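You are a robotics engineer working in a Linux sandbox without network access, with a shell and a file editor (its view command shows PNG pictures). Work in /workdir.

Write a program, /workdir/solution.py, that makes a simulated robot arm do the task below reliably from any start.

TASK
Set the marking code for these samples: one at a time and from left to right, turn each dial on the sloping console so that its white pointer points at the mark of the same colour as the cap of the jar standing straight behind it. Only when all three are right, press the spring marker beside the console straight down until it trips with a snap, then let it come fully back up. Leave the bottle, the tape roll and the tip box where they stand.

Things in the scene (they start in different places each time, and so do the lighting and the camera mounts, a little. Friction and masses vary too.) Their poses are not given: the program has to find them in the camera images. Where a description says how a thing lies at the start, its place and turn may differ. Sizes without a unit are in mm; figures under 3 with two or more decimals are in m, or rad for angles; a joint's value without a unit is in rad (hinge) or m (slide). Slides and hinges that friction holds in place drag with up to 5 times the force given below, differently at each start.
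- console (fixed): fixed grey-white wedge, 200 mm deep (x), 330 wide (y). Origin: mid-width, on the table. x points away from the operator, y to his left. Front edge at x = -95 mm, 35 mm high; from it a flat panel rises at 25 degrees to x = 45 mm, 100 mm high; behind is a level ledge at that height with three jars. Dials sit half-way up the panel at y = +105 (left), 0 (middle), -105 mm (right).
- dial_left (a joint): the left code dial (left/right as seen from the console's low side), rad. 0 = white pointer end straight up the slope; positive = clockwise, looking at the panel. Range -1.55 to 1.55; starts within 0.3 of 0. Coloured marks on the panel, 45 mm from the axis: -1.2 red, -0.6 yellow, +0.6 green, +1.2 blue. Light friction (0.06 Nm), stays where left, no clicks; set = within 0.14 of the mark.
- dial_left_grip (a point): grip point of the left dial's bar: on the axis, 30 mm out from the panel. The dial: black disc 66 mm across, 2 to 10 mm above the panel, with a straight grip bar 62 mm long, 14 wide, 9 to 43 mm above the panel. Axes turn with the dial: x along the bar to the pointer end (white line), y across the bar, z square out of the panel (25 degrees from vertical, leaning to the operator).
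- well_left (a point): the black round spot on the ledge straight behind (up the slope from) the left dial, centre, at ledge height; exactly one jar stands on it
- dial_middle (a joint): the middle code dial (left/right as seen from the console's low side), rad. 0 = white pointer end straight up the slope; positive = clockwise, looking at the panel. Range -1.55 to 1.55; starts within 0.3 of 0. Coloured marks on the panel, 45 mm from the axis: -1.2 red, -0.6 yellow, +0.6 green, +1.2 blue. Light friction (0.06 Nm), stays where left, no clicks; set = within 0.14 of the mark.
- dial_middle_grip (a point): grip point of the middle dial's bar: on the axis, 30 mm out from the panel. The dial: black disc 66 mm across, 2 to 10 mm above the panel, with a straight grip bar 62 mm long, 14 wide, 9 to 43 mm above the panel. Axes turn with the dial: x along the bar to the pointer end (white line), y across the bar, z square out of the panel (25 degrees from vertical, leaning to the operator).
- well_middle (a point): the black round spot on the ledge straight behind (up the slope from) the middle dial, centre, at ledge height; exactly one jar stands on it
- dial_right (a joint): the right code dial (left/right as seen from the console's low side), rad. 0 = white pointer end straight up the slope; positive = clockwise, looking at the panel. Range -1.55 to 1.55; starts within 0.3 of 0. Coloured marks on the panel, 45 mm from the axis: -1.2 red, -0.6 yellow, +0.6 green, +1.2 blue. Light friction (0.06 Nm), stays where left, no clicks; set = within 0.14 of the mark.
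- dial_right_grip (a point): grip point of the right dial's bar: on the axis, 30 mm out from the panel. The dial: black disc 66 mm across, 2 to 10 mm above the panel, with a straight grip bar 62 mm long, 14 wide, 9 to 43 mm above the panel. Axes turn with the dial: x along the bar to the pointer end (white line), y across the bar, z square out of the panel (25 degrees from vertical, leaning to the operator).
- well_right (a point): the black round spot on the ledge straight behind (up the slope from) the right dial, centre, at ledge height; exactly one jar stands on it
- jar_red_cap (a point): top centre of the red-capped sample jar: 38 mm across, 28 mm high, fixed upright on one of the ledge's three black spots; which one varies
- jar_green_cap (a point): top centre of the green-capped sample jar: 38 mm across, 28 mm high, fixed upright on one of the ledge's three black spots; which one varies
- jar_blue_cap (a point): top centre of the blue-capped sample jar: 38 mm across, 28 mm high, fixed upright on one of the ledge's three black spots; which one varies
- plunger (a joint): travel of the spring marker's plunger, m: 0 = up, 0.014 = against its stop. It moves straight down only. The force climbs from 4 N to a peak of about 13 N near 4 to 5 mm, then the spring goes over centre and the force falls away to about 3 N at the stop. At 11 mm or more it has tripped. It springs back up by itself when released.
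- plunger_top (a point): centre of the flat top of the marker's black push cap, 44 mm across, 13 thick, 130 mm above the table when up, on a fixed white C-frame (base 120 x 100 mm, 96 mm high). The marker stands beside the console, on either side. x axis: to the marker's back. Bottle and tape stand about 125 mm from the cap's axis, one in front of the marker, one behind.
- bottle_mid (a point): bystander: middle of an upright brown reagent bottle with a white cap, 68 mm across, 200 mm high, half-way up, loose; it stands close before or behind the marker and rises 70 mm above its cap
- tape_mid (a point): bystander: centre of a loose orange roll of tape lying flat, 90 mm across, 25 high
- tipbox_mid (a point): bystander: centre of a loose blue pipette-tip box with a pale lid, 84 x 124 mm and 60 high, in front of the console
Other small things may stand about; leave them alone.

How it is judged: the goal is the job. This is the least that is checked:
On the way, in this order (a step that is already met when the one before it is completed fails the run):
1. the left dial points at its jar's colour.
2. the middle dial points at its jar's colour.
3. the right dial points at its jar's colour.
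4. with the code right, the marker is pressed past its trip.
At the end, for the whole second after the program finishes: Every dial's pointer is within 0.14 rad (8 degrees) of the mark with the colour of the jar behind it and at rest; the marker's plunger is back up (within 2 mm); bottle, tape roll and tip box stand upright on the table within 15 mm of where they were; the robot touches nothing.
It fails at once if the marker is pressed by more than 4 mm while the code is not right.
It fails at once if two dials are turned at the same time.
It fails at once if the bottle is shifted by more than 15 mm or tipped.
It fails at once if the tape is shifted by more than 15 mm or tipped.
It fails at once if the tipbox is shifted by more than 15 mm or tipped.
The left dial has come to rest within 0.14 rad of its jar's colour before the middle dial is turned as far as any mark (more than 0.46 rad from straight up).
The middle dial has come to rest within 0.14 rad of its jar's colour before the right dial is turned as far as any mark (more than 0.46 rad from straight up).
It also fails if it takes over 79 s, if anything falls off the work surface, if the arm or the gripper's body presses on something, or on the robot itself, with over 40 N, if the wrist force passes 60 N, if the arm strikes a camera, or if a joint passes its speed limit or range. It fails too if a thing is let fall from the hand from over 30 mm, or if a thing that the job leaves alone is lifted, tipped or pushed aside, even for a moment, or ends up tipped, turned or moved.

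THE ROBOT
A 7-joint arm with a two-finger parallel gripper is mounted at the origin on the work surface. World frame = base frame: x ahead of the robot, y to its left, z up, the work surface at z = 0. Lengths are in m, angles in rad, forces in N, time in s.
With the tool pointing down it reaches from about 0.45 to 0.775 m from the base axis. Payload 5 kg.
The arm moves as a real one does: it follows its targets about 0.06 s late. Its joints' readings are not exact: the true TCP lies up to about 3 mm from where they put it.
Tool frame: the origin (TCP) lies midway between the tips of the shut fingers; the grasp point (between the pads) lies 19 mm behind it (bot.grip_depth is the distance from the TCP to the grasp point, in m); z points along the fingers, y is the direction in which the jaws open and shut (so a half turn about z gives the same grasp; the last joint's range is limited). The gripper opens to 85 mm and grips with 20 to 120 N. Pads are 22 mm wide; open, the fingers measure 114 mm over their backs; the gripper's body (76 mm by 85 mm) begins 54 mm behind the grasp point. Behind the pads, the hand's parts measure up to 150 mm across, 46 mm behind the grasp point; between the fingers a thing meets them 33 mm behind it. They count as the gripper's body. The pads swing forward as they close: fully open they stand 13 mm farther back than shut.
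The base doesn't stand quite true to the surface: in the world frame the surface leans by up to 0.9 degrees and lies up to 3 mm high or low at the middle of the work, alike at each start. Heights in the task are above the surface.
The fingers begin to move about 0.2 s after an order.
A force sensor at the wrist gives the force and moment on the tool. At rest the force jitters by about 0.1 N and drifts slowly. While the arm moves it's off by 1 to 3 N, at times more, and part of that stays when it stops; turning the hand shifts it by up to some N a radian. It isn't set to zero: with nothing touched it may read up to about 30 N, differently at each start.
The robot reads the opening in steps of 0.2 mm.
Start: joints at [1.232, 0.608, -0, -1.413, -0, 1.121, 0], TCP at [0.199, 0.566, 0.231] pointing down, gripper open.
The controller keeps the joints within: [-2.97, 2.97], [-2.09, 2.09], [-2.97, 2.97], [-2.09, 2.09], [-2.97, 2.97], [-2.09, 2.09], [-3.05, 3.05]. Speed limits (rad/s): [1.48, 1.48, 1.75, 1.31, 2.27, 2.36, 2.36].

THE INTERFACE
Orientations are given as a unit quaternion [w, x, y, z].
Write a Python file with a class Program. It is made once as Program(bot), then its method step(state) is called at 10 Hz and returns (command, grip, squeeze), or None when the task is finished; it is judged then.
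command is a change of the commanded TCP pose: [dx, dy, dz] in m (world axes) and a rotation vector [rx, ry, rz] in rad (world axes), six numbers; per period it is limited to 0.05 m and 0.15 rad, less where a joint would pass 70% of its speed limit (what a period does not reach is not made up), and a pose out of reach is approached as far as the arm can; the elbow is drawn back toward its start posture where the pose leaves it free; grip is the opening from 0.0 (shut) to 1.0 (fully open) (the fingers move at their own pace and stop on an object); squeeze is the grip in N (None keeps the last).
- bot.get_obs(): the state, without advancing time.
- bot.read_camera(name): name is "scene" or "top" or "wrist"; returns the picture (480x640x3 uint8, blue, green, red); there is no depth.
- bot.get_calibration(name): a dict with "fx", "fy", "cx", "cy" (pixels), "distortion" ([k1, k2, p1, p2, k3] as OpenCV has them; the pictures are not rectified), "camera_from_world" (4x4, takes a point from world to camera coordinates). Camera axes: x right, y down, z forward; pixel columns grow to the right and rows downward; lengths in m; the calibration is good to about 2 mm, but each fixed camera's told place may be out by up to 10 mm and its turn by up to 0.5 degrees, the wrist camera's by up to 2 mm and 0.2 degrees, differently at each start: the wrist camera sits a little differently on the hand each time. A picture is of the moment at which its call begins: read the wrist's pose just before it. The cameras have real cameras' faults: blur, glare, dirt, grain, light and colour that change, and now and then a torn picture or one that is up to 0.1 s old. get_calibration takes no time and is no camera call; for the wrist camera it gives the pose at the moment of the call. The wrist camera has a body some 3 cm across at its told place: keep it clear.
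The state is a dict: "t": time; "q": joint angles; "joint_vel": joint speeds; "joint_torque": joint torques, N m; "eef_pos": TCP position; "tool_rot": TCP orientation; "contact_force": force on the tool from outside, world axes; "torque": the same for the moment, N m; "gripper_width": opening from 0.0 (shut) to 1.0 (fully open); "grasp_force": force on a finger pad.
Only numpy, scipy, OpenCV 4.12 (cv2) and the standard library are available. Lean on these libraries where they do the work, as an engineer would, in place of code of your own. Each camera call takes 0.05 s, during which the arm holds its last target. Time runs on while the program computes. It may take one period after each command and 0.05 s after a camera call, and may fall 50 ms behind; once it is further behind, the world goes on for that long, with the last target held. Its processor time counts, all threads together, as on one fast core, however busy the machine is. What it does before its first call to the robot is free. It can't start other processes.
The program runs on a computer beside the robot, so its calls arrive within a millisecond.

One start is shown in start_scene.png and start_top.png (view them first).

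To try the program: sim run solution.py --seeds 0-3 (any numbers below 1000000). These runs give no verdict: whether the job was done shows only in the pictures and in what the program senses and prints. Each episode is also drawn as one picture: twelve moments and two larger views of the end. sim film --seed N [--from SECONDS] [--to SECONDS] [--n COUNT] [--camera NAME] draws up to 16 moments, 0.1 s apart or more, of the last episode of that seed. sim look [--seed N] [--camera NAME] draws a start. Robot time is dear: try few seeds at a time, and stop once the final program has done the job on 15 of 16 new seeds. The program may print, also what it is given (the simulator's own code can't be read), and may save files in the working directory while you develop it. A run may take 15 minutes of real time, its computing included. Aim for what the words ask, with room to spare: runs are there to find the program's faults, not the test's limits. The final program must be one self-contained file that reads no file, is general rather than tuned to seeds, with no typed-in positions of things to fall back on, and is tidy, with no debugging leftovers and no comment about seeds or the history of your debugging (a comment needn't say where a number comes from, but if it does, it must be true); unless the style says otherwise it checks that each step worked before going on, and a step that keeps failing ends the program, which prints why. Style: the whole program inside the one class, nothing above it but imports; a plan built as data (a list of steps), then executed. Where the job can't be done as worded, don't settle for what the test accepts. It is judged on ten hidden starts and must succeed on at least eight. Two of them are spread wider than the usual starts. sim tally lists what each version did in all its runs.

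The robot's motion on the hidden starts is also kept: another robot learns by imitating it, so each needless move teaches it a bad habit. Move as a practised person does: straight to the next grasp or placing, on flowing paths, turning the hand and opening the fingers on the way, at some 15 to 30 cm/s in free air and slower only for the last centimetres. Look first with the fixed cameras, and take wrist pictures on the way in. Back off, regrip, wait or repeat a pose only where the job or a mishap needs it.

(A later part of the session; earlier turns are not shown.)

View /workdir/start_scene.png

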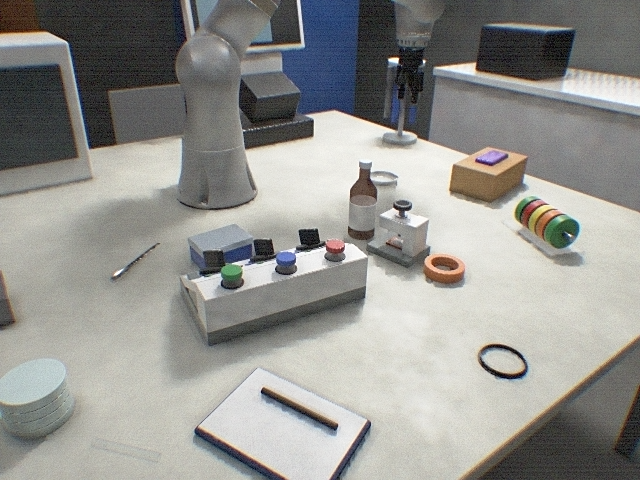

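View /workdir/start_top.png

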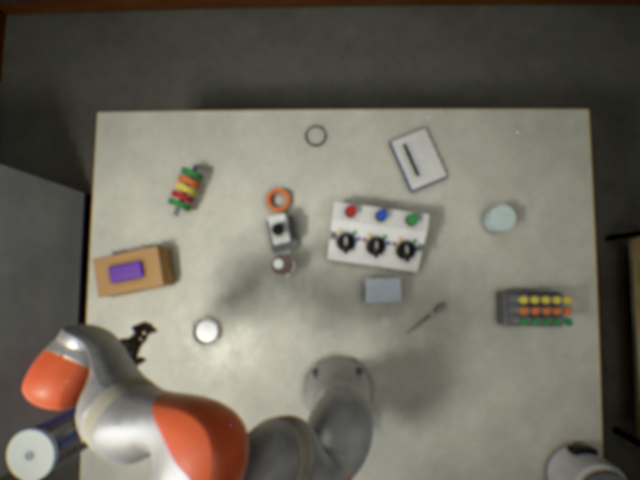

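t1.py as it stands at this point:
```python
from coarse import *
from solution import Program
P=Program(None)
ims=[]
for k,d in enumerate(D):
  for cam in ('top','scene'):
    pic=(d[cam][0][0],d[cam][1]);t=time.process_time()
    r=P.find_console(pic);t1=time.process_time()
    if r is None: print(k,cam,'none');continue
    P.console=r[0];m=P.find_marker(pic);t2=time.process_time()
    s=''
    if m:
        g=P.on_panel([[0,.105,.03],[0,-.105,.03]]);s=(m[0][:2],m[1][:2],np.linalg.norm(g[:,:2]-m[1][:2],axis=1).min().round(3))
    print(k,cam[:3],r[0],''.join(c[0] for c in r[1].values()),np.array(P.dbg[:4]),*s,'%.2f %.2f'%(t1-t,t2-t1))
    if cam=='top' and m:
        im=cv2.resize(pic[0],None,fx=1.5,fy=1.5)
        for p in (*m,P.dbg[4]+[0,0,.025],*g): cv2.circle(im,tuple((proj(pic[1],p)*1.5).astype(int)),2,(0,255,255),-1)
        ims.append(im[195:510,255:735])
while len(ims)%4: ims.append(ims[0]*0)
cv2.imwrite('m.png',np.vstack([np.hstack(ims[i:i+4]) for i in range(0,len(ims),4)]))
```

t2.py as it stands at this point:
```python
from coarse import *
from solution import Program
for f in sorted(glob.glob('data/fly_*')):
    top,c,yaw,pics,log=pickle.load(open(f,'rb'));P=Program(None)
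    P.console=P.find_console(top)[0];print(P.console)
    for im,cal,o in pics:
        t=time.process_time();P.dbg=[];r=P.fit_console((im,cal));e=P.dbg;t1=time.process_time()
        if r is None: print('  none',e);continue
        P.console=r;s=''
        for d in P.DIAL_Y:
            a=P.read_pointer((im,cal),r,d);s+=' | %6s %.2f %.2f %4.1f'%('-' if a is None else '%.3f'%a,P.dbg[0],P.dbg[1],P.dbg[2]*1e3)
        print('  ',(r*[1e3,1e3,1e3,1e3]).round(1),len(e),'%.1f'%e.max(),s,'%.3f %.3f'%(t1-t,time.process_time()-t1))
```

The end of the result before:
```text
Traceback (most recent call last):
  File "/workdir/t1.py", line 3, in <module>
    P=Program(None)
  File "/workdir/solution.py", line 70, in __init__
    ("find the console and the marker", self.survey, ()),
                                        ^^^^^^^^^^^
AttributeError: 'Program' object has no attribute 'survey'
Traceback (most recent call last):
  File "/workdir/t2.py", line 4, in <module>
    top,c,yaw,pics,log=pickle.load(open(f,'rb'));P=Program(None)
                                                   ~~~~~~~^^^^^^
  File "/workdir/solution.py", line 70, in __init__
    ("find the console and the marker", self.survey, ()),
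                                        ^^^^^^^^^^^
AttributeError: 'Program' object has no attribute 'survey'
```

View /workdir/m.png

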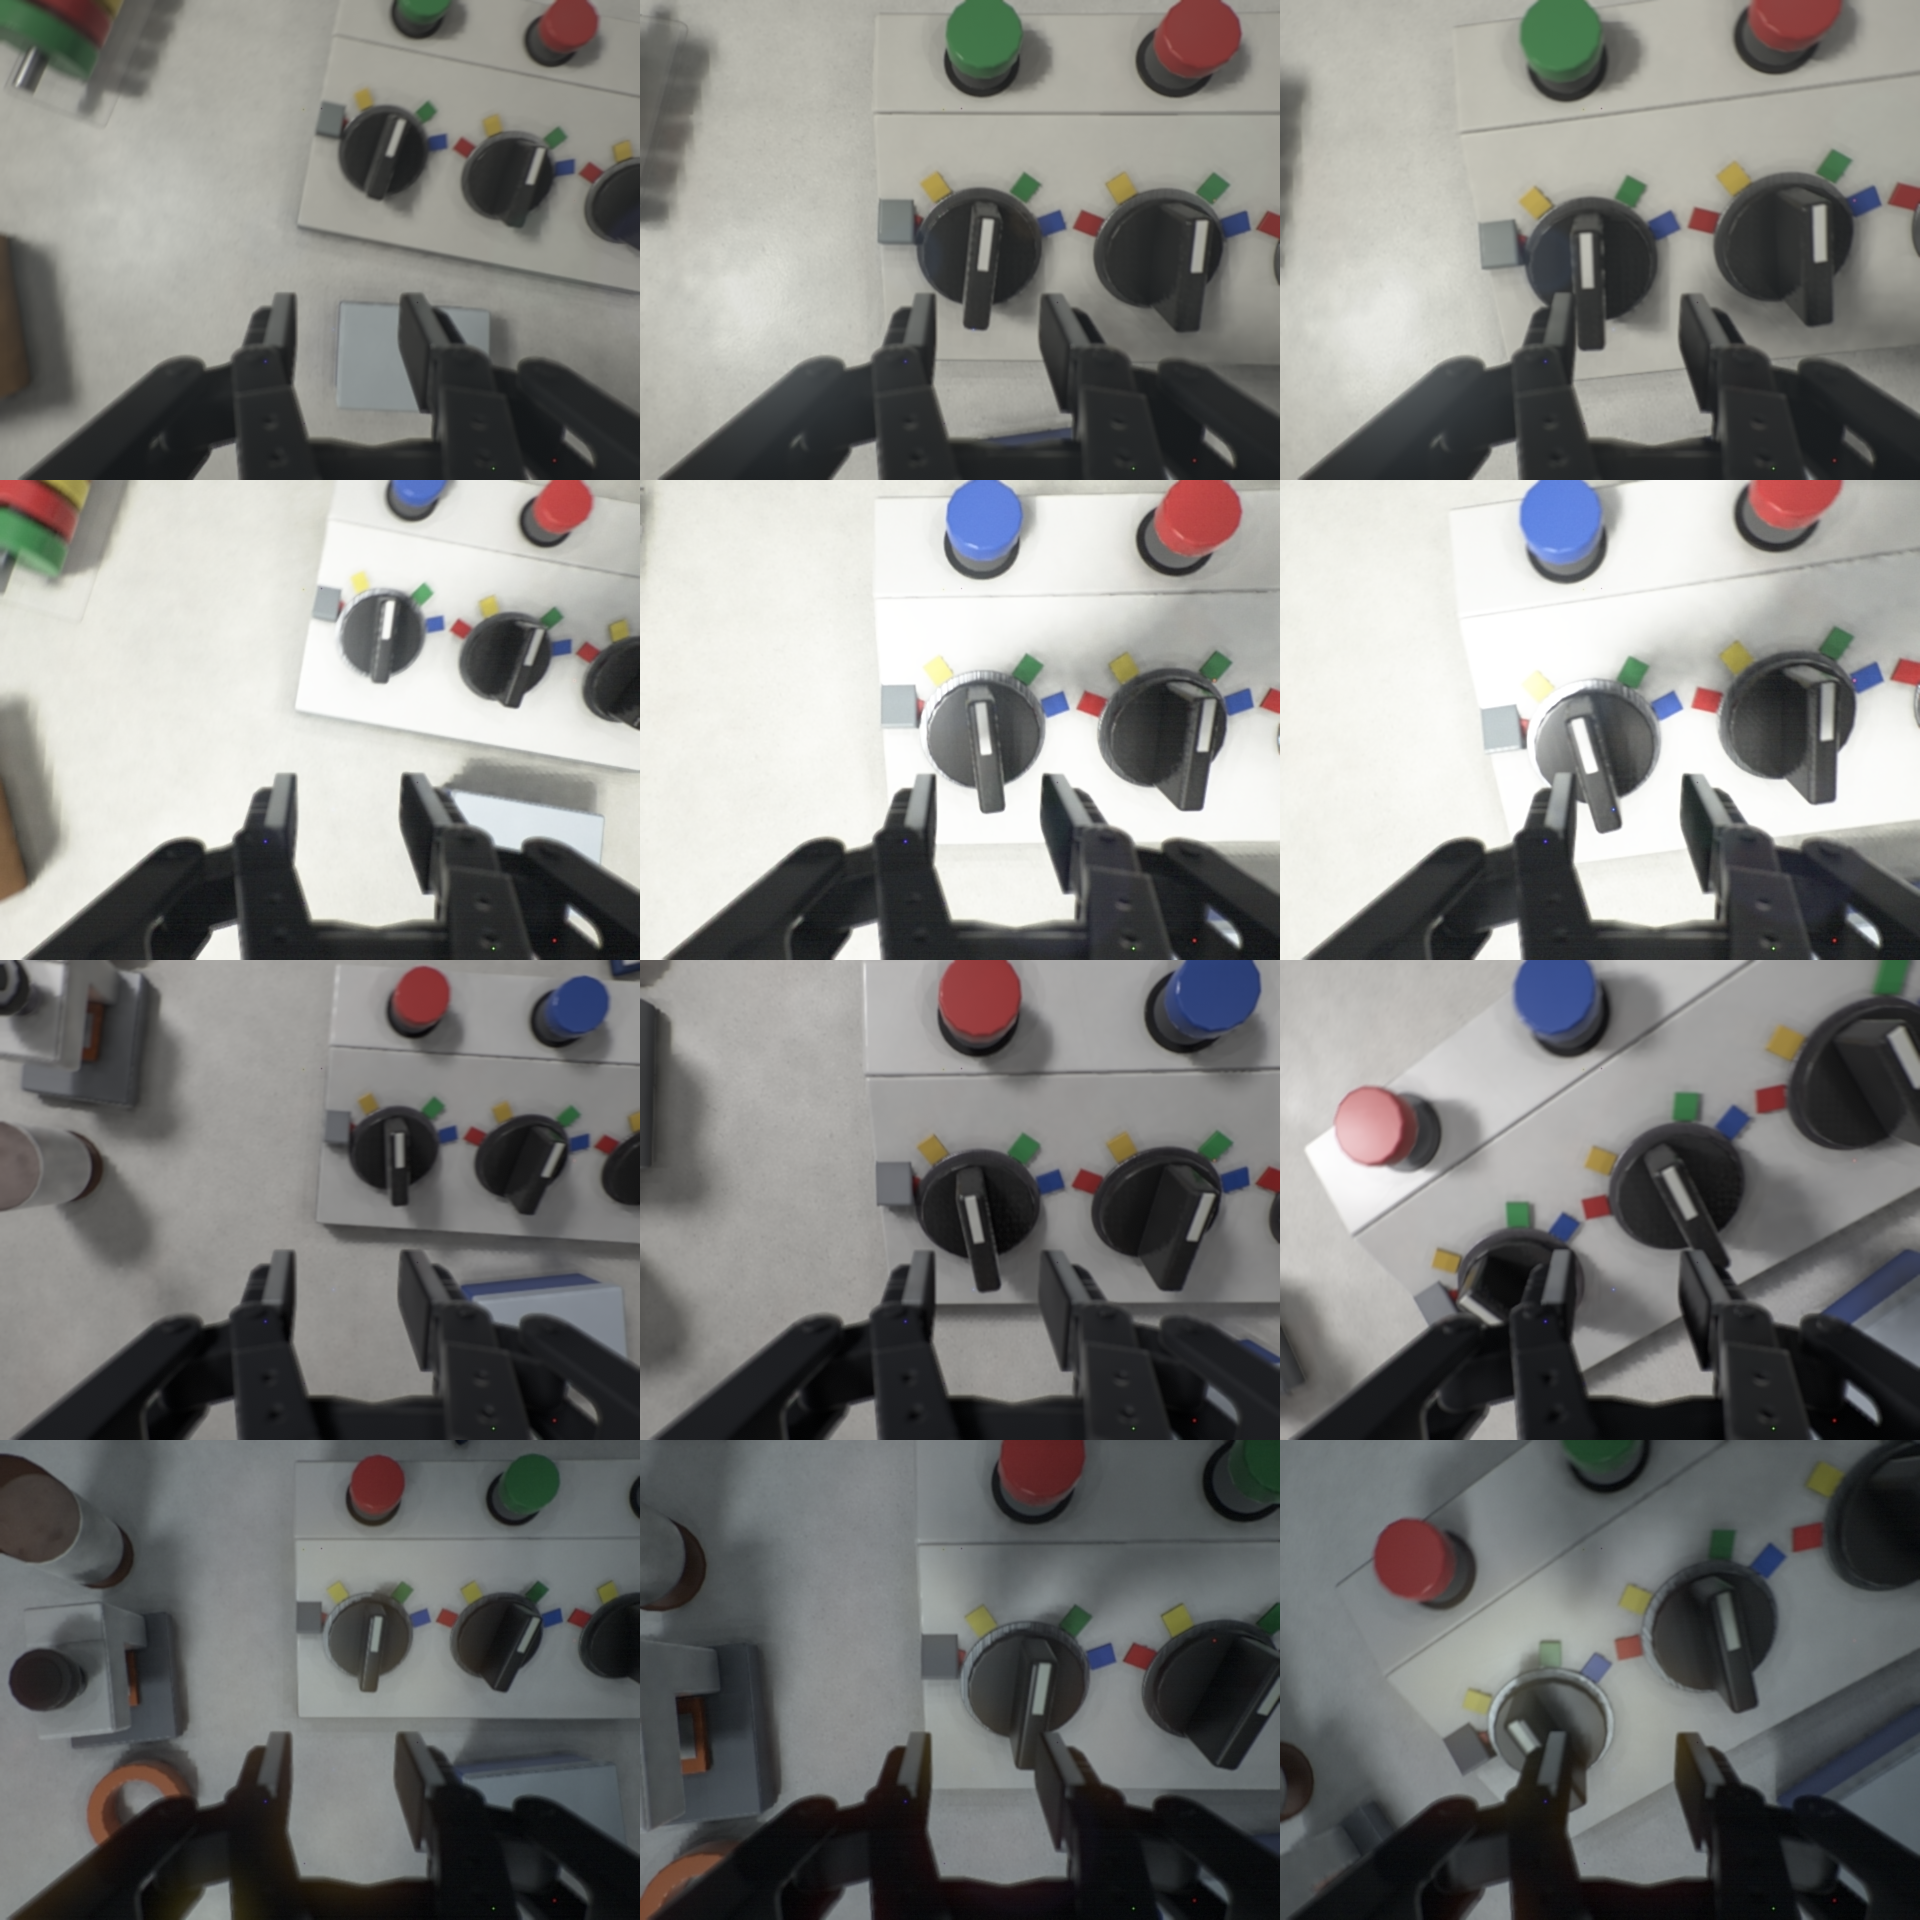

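```bash
cd /workdir; sed -i 's/Program(None)/Program.__new__(Program)/' t1.py t2.py; export OMP_NUM_THREADS=1; python3 t1.py; python3 t2.py
```

View /workdir/m.png

```text
0 top [ 0.554  0.172  0.    -0.304] brg [0.381 0.967 0.478 0.124] [ 0.584 -0.122] [ 0.459 -0.104] 0.189 0.06 0.11
0 sce [ 0.536  0.184  0.    -0.377] brg [0.32  0.787 0.634 0.136] [ 0.561 -0.123] [ 0.442 -0.11 ] 0.211 0.04 0.09
1 top [ 0.55  -0.227  0.    -0.212] rgb [0.344 0.987 0.846 0.122] [0.565 0.109] [0.671 0.107] 0.261 0.03 0.09
1 sce [ 0.573 -0.253  0.    -0.236] rgb [0.076 0.057 0.735 0.122] [0.815 0.067] [0.702 0.078] 0.261 0.04 0.09
2 top [0.591 0.146 0.    0.077] brg [0.396 0.971 0.512 0.13 ] [ 0.557 -0.246] [ 0.461 -0.145] 0.209 0.04 0.08
2 sce [0.587 0.156 0.    0.075] brg [0.346 0.779 0.763 0.136] [ 0.557 -0.248] [ 0.455 -0.159] 0.232 0.04 0.09
3 top [ 0.563 -0.201  0.     0.115] rbg [0.317 0.954 0.418 0.122] [0.586 0.197] [0.455 0.181] 0.288 0.04 0.09
3 sce [ 0.569 -0.197  0.     0.098] rbg [0.25  0.891 0.924 0.121] [0.6  0.18] [0.474 0.192] 0.292 0.04 0.08
4 top [ 0.575  0.185  0.    -0.212] grb [0.427 0.968 0.644 0.128] [ 0.638 -0.074] [ 0.512 -0.03 ] 0.121 0.04 0.08
4 sce [ 0.563  0.188  0.    -0.208] grb [0.372 0.809 0.901 0.128] [ 0.633 -0.081] [ 0.513 -0.051] 0.144 0.04 0.08
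5 top [0.523 0.232 0.    0.039] grb [0.33  0.99  0.741 0.124] [ 0.517 -0.117] [ 0.62  -0.097] 0.258 0.04 0.09
5 sce [0.528 0.233 0.    0.038] grb [0.15  0.105 0.952 0.124] [0.697 0.536] [0.748 0.454] 0.286 0.04 0.08
6 top [ 0.552 -0.231  0.    -0.019] gbr [0.381 0.985 0.688 0.122] [0.687 0.119] [0.765 0.033] 0.295 0.03 0.08
6 sce [ 0.555 -0.231  0.    -0.078] gbr [0.067 0.697 0.74  0.114] [0.709 0.09 ] [0.78  0.024] 0.294 0.03 0.08
7 top [ 0.598 -0.108  0.    -0.377] rbg [0.37  0.943 0.552 0.125] [0.62 0.21] [0.729 0.235] 0.265 0.03 0.08
7 sce [ 0.596 -0.097  0.    -0.412] rbg [0.161 0.788 0.729 0.119] [0.623 0.215] [0.738 0.247] 0.269 0.04 0.08
8 top [0.542 0.196 0.    0.377] grb [0.45  0.994 0.658 0.125] [ 0.612 -0.176] [ 0.484 -0.158] 0.25 0.03 0.08
8 scene none
9 top [ 0.62  -0.147  0.     0.153] grb [0.345 0.963 0.723 0.121] [0.657 0.113] [0.773 0.123] 0.268 0.03 0.08
9 sce [ 0.605 -0.149  0.     0.119] grb [0.069 0.731 0.224 0.123] [ 0.897 -0.335] [ 0.734 -0.319] 0.166 0.04 0.08
10 top [ 0.6    0.178  0.    -0.464] brg [0.403 0.96  0.773 0.122] [ 0.573 -0.189] [ 0.675 -0.137] 0.284 0.04 0.08
10 sce [ 0.613  0.185  0.    -0.517] brg [0.248 0.904 0.711 0.119] [ 0.587 -0.192] [ 0.689 -0.134] 0.294 0.04 0.08
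11 top [ 0.529  0.203  0.    -0.55 ] bgr [0.246 0.86  0.231 0.125] [ 0.496 -0.194] [ 0.401 -0.089] 0.226 0.03 0.08
11 sce [ 0.542  0.192  0.    -0.604] bgr [0.402 0.904 0.889 0.125] [ 0.511 -0.205] [ 0.416 -0.11 ] 0.24 0.04 0.08
12 top [ 0.497 -0.274  0.    -0.098] grb [0.409 0.987 0.603 0.128] [0.523 0.113] [0.404 0.133] 0.306 0.04 0.10
12 sce [ 0.513 -0.29   0.    -0.098] grb [0.229 0.852 0.888 0.124] [0.553 0.084] [0.447 0.11 ] 0.295 0.04 0.08
13 top [ 0.599 -0.156  0.     0.208] bgr [0.384 0.968 0.641 0.125] [0.604 0.189] [0.715 0.204] 0.317 0.03 0.09
13 sce [ 0.595 -0.161  0.     0.208] bgr [0.216 0.884 0.92  0.12 ] [0.609 0.181] [0.722 0.205] 0.329 0.04 0.09
14 top [ 0.496 -0.132  0.    -0.058] rgb [0.342 0.902 0.452 0.128] [0.626 0.245] [0.5   0.277] 0.304 0.04 0.09
14 sce [ 0.494 -0.141  0.    -0.038] rgb [0.272 0.89  0.954 0.129] [0.671 0.084] [ 0.578 -0.044] 0.118 0.04 0.06
15 top [ 0.567  0.276  0.    -0.175] grb [0.377 0.918 0.387 0.121] [ 0.536 -0.247] [ 0.648 -0.279] 0.477 0.03 0.06
15 sce [ 0.575  0.262  0.    -0.15 ] grb [0.181 0.402 0.621 0.132] [0.639 0.531] [0.646 0.413] 0.102 0.03 0.08
16 top [ 0.492 -0.273  0.    -0.019] rbg [0.451 0.986 0.809 0.122] [0.485 0.207] [0.578 0.253] 0.438 0.04 0.10
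16 sce [ 0.511 -0.265  0.    -0.038] rbg [0.084 0.756 0.791 0.118] [0.521 0.199] [0.615 0.255] 0.436 0.04 0.10
17 top [ 0.525 -0.269  0.    -0.55 ] grb [0.339 0.964 0.626 0.124] [0.467 0.104] [0.351 0.105] 0.33 0.04 0.09
17 sce [ 0.549 -0.272  0.    -0.62 ] grb [0.238 0.905 0.766 0.127] [0.489 0.09 ] [0.381 0.098] 0.33 0.04 0.08
18 top [0.621 0.081 0.    0.096] rgb [0.414 0.993 0.64  0.125] [ 0.541 -0.176] [ 0.65  -0.186] 0.168 0.03 0.08
18 sce [0.645 0.058 0.    0.1  ] rgb [0.106 0.475 0.511 0.122] [0.652 0.505] [0.646 0.408] 0.254 0.04 0.08
19 top [ 0.576 -0.212  0.    -0.194] bgr [0.411 0.981 0.428 0.124] [0.554 0.196] [0.664 0.174] 0.295 0.04 0.08
19 sce [ 0.554 -0.219  0.    -0.212] bgr [0.088 0.911 0.357 0.128] [0.811 0.004] [ 0.692 -0.089] 0.154 0.04 0.08
[ 0.575  0.185  0.    -0.212]
   [ 566.5  185.8   -0.9 -216.3] 9 0.7  |  0.095 0.88 0.84  0.6 | -0.042 0.93 0.91  0.9 |      - 0.00 0.00 -1.5 0.066 0.047
   [ 566.1  187.1   -0.3 -210. ] 9 0.6  |  0.094 0.98 0.94  0.3 | -0.050 1.03 1.00  0.9 |      - 0.00 -0.01 -2.7 0.046 0.043
   [ 566.   187.1   -0.5 -210.2] 9 0.5  |  0.093 1.00 0.95 -0.3 | -0.061 1.05 1.02 -0.0 |      - 0.00 -0.00 -6.0 0.048 0.050
   [ 566.   186.9   -0.9 -210. ] 7 0.4  |  0.095 1.02 0.96 -0.0 | -0.054 1.05 1.03  0.3 |      - 0.00 -0.00 -6.0 0.048 0.050
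   [ 565.9  187.    -0.3 -209.4] 7 0.6  |  0.097 1.02 0.98 -0.0 | -0.046 1.03 0.99  1.5 |      - 0.00 -0.00 -6.0 0.045 0.047
   [ 565.9  187.    -0.4 -208.9] 7 0.3  |  0.098 1.01 0.96 -0.0 | -0.044 1.04 1.00  1.2 |      - 0.00 -0.00 -6.0 0.043 0.053
   [ 565.7  186.5   -0.8 -212.3] 7 1.2  |  0.102 0.97 0.95  0.3 | -0.041 1.04 0.98  0.6 |      - 0.00 -0.00 -6.0 0.048 0.052
   [ 565.9  186.5    1.4 -214.7] 9 1.3  |  0.083 0.64 0.57 -1.0 | -0.060 0.95 0.76  0.3 |      - 0.50 -0.00  4.5 0.045 0.052
   [ 566.4  186.5    1.1 -210.5] 10 0.8  |      - 0.00 -0.00  0.4 | -0.073 0.98 0.93 -0.3 |  0.035 0.98 0.95  1.2 0.042 0.046
   [ 565.6  187.1    0.7 -211.2] 9 0.9  |      - 0.00 -0.00 -6.0 | -0.066 0.83 0.73 -0.7 |  0.040 0.88 0.70  1.3 0.043 0.047
   [ 565.2  187.4    0.2 -211.9] 8 0.6  |      - 0.00 -0.00 -6.0 | -0.069 0.82 0.79 -1.3 |  0.011 1.02 0.97 -0.0 0.047 0.051
   [ 565.3  187.3    0.1 -211. ] 8 0.5  |      - 0.00 -0.00 -6.0 | -0.070 0.83 0.77 -1.3 |  0.016 1.01 0.99 -0.0 0.050 0.055
  none []
[ 0.554  0.172  0.    -0.304]
   [ 546.5  172.3   -0.6 -287. ] 9 0.7  | -0.106 0.55 0.47  1.4 |  0.008 0.79 0.77  0.6 |      - 0.01 -0.00  4.1 0.050 0.043
   [ 546.1  173.3   -0.2 -282.1] 9 0.5  | -0.123 0.69 0.65  0.9 | -0.005 0.90 0.83 -0.3 |      - 0.02 -0.06 -1.8 0.042 0.055
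   [ 545.9  173.2   -0.2 -281.5] 9 0.5  | -0.116 0.74 0.71  0.9 | -0.009 0.97 0.94 -0.3 |      - 0.00 -0.00 -6.0 0.047 0.041
   [ 546.   172.6   -0.5 -282.1] 7 0.6  | -0.097 0.64 0.55  0.9 | -0.003 0.95 0.75  0.3 |      - 0.00 -0.00 -6.0 0.035 0.040
   [ 545.8  172.5   -0.4 -280.7] 7 0.5  | -0.108 0.77 0.67 -0.7 |  0.020 0.91 0.75  0.9 |      - 0.00 -0.00 -6.0 0.038 0.039
   [ 545.8  172.5   -0.5 -280.8] 7 0.6  | -0.092 0.75 0.71 -0.4 |  0.015 0.92 0.70  0.9 |      - 0.00 -0.00 -6.0 0.043 0.041
   [ 545.7  172.1   -0.8 -281.8] 7 1.9  | -0.111 0.70 0.62  1.4 |  0.012 0.83 0.72  0.9 |      - 0.00 -0.00 -6.0 0.043 0.043
   [ 545.5  172.1    1.7 -286.6] 8 1.6  | -0.132 0.54 0.40 -0.5 | -0.031 0.71 0.58  1.0 |      - 0.00 -0.00 -6.0 0.037 0.043
   [ 543.3  165.8    2.1 -223. ] 9 4.1  |      - 0.02 -0.00  0.6 | -0.001 0.63 0.54  1.7 |  0.289 0.81 0.68  2.0 0.043 0.040
  none [2.261 1.14  3.104 0.989 4.596 1.812 3.049 3.708 0.765]
   [ 545.3  173.2    0.  -297.1] 7 2.4  |      - 0.00 -0.00 -6.0 | -0.034 0.58 0.54 -1.3 |  0.221 0.76 0.41  1.0 0.048 0.041
   [ 544.8  173.1    0.5 -284.3] 7 1.0  |      - 0.00 -0.00 -6.0 | -0.023 0.58 0.54 -1.0 |  0.241 0.79 0.72  1.3 0.042 0.040
  none []
[ 0.563 -0.201  0.     0.115]
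   [ 563.2 -191.5    4.2  111.3] 8 0.8  | -0.172 1.02 0.87  0.7 |  0.091 0.98 0.92  1.6 |      - 0.00 -0.00 -6.0 0.053 0.030
   [ 566.1 -195.8   -2.5  103.4] 9 0.7  | -0.170 1.17 1.10 -0.0 |  0.083 1.12 1.05  0.7 |      - 0.01 0.00 -0.0 0.045 0.026
   [ 562.9 -191.1    3.9  113.3] 9 0.7  | -0.179 1.24 1.02 -0.6 |  0.090 1.15 1.03  1.0 |      - 0.00 -0.00 -6.0 0.045 0.028
   [ 562.8 -191.2    3.6  111.5] 7 0.5  | -0.170 1.22 1.07 -0.3 |  0.118 1.12 0.92  1.7 |      - 0.00 -0.00 -6.0 0.038 0.031
   [ 562.8 -191.2    3.7  111.7] 7 0.6  | -0.173 1.22 1.05 -0.3 |  0.097 1.11 1.00  1.7 |      - 0.00 -0.00 -6.0 0.036 0.030
   [ 561.3 -195.8    2.8   94.6] 7 2.1  | -0.160 1.15 0.81 -0.0 |  0.138 1.14 1.08  2.0 |      - 0.00 -0.00 -6.0 0.047 0.035
   [ 562.4 -192.5    5.   108.4] 9 1.2  |      - 0.64 -0.74 -1.8 |  0.086 1.13 0.81  0.7 |      - 0.53 0.00  0.9 0.047 0.036
   [ 562.7 -192.3    4.7  111. ] 10 1.4  |      - 0.10 -0.02  5.1 |  0.073 1.12 1.02 -0.3 | -0.109 1.18 1.14  0.7 0.039 0.034
   [ 562.  -191.6    4.2  110.1] 9 1.2  |      - 0.00 0.00 -6.0 |  0.076 1.10 0.81 -0.0 | -0.111 1.17 1.10  0.7 0.042 0.035
   [ 561.8 -191.1    3.5  110.4] 8 0.8  |      - 0.00 -0.00 -6.0 |  0.070 1.12 1.08 -0.7 | -0.132 1.24 1.20 -0.4 0.044 0.034
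   [ 561.9 -191.     3.4  111.4] 8 0.8  |      - 0.00 -0.00 -6.0 |  0.060 1.11 1.00 -0.7 | -0.130 1.24 1.21 -0.4 0.040 0.034
  none []
[ 0.55  -0.227  0.    -0.212]
   [ 558.9 -241.1    3.7 -213.4] 9 0.5  |  0.072 0.57 0.47  2.0 |  0.246 0.87 0.85  0.3 |      - 0.02 -0.00 -5.7 0.055 0.045
   [ 558.7 -241.     3.7 -211.9] 8 1.0  |  0.069 0.63 0.57  2.0 |  0.209 0.86 0.67 -0.1 |      - 0.00 -0.00 -6.0 0.040 0.046
   [ 558.8 -241.1    3.7 -209. ] 7 1.9  |  0.067 0.65 0.53  1.7 |  0.256 0.66 0.64  1.3 |      - 0.00 -0.00 -6.0 0.043 0.046
   [ 558.4 -241.1    3.6 -214.5] 5 0.5  |  0.059 0.67 0.60  1.4 |      - 0.30 -0.00  1.7 |      - 0.00 0.00 -6.0 0.057 0.050
   [ 558.3 -240.9    4.  -214.7] 5 0.6  |  0.062 0.68 0.60  1.1 |      - 0.15 0.00 -0.3 |      - 0.00 0.00 -6.0 0.047 0.049
   [ 558.3 -241.5    3.5 -216.5] 6 1.1  |  0.064 0.75 0.68  1.7 |  0.270 0.63 0.55  1.6 |      - 0.00 0.00 -6.0 0.044 0.049
   [ 558.4 -242.4    5.5 -220.9] 8 1.6  |      - 0.48 -0.11 -2.0 |  0.262 0.71 0.59  2.7 |      - 0.01 0.00 -3.0 0.051 0.049
   [ 559.1 -242.3    4.8 -211.8] 9 1.2  |      - 0.00 -0.05 -2.0 |  0.258 0.78 0.76  1.0 | -0.260 0.90 0.85 -0.4 0.045 0.047
   [ 557.8 -241.2    4.4 -212.7] 9 1.2  | -0.017 0.37 0.34 -2.6 |  0.264 0.73 0.65  0.6 | -0.253 0.82 0.77  1.3 0.052 0.049
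   [ 557.2 -240.8    3.7 -213.8] 9 1.1  |      - 0.00 -0.00 -6.0 |  0.257 0.83 0.78 -0.0 | -0.283 0.88 0.86  0.9 0.046 0.048
   [ 557.3 -240.7    3.7 -213.4] 9 1.0  |      - 0.00 -0.00 -6.0 |  0.259 0.82 0.76 -0.3 | -0.280 0.88 0.80  1.2 0.044 0.049
  none []
```

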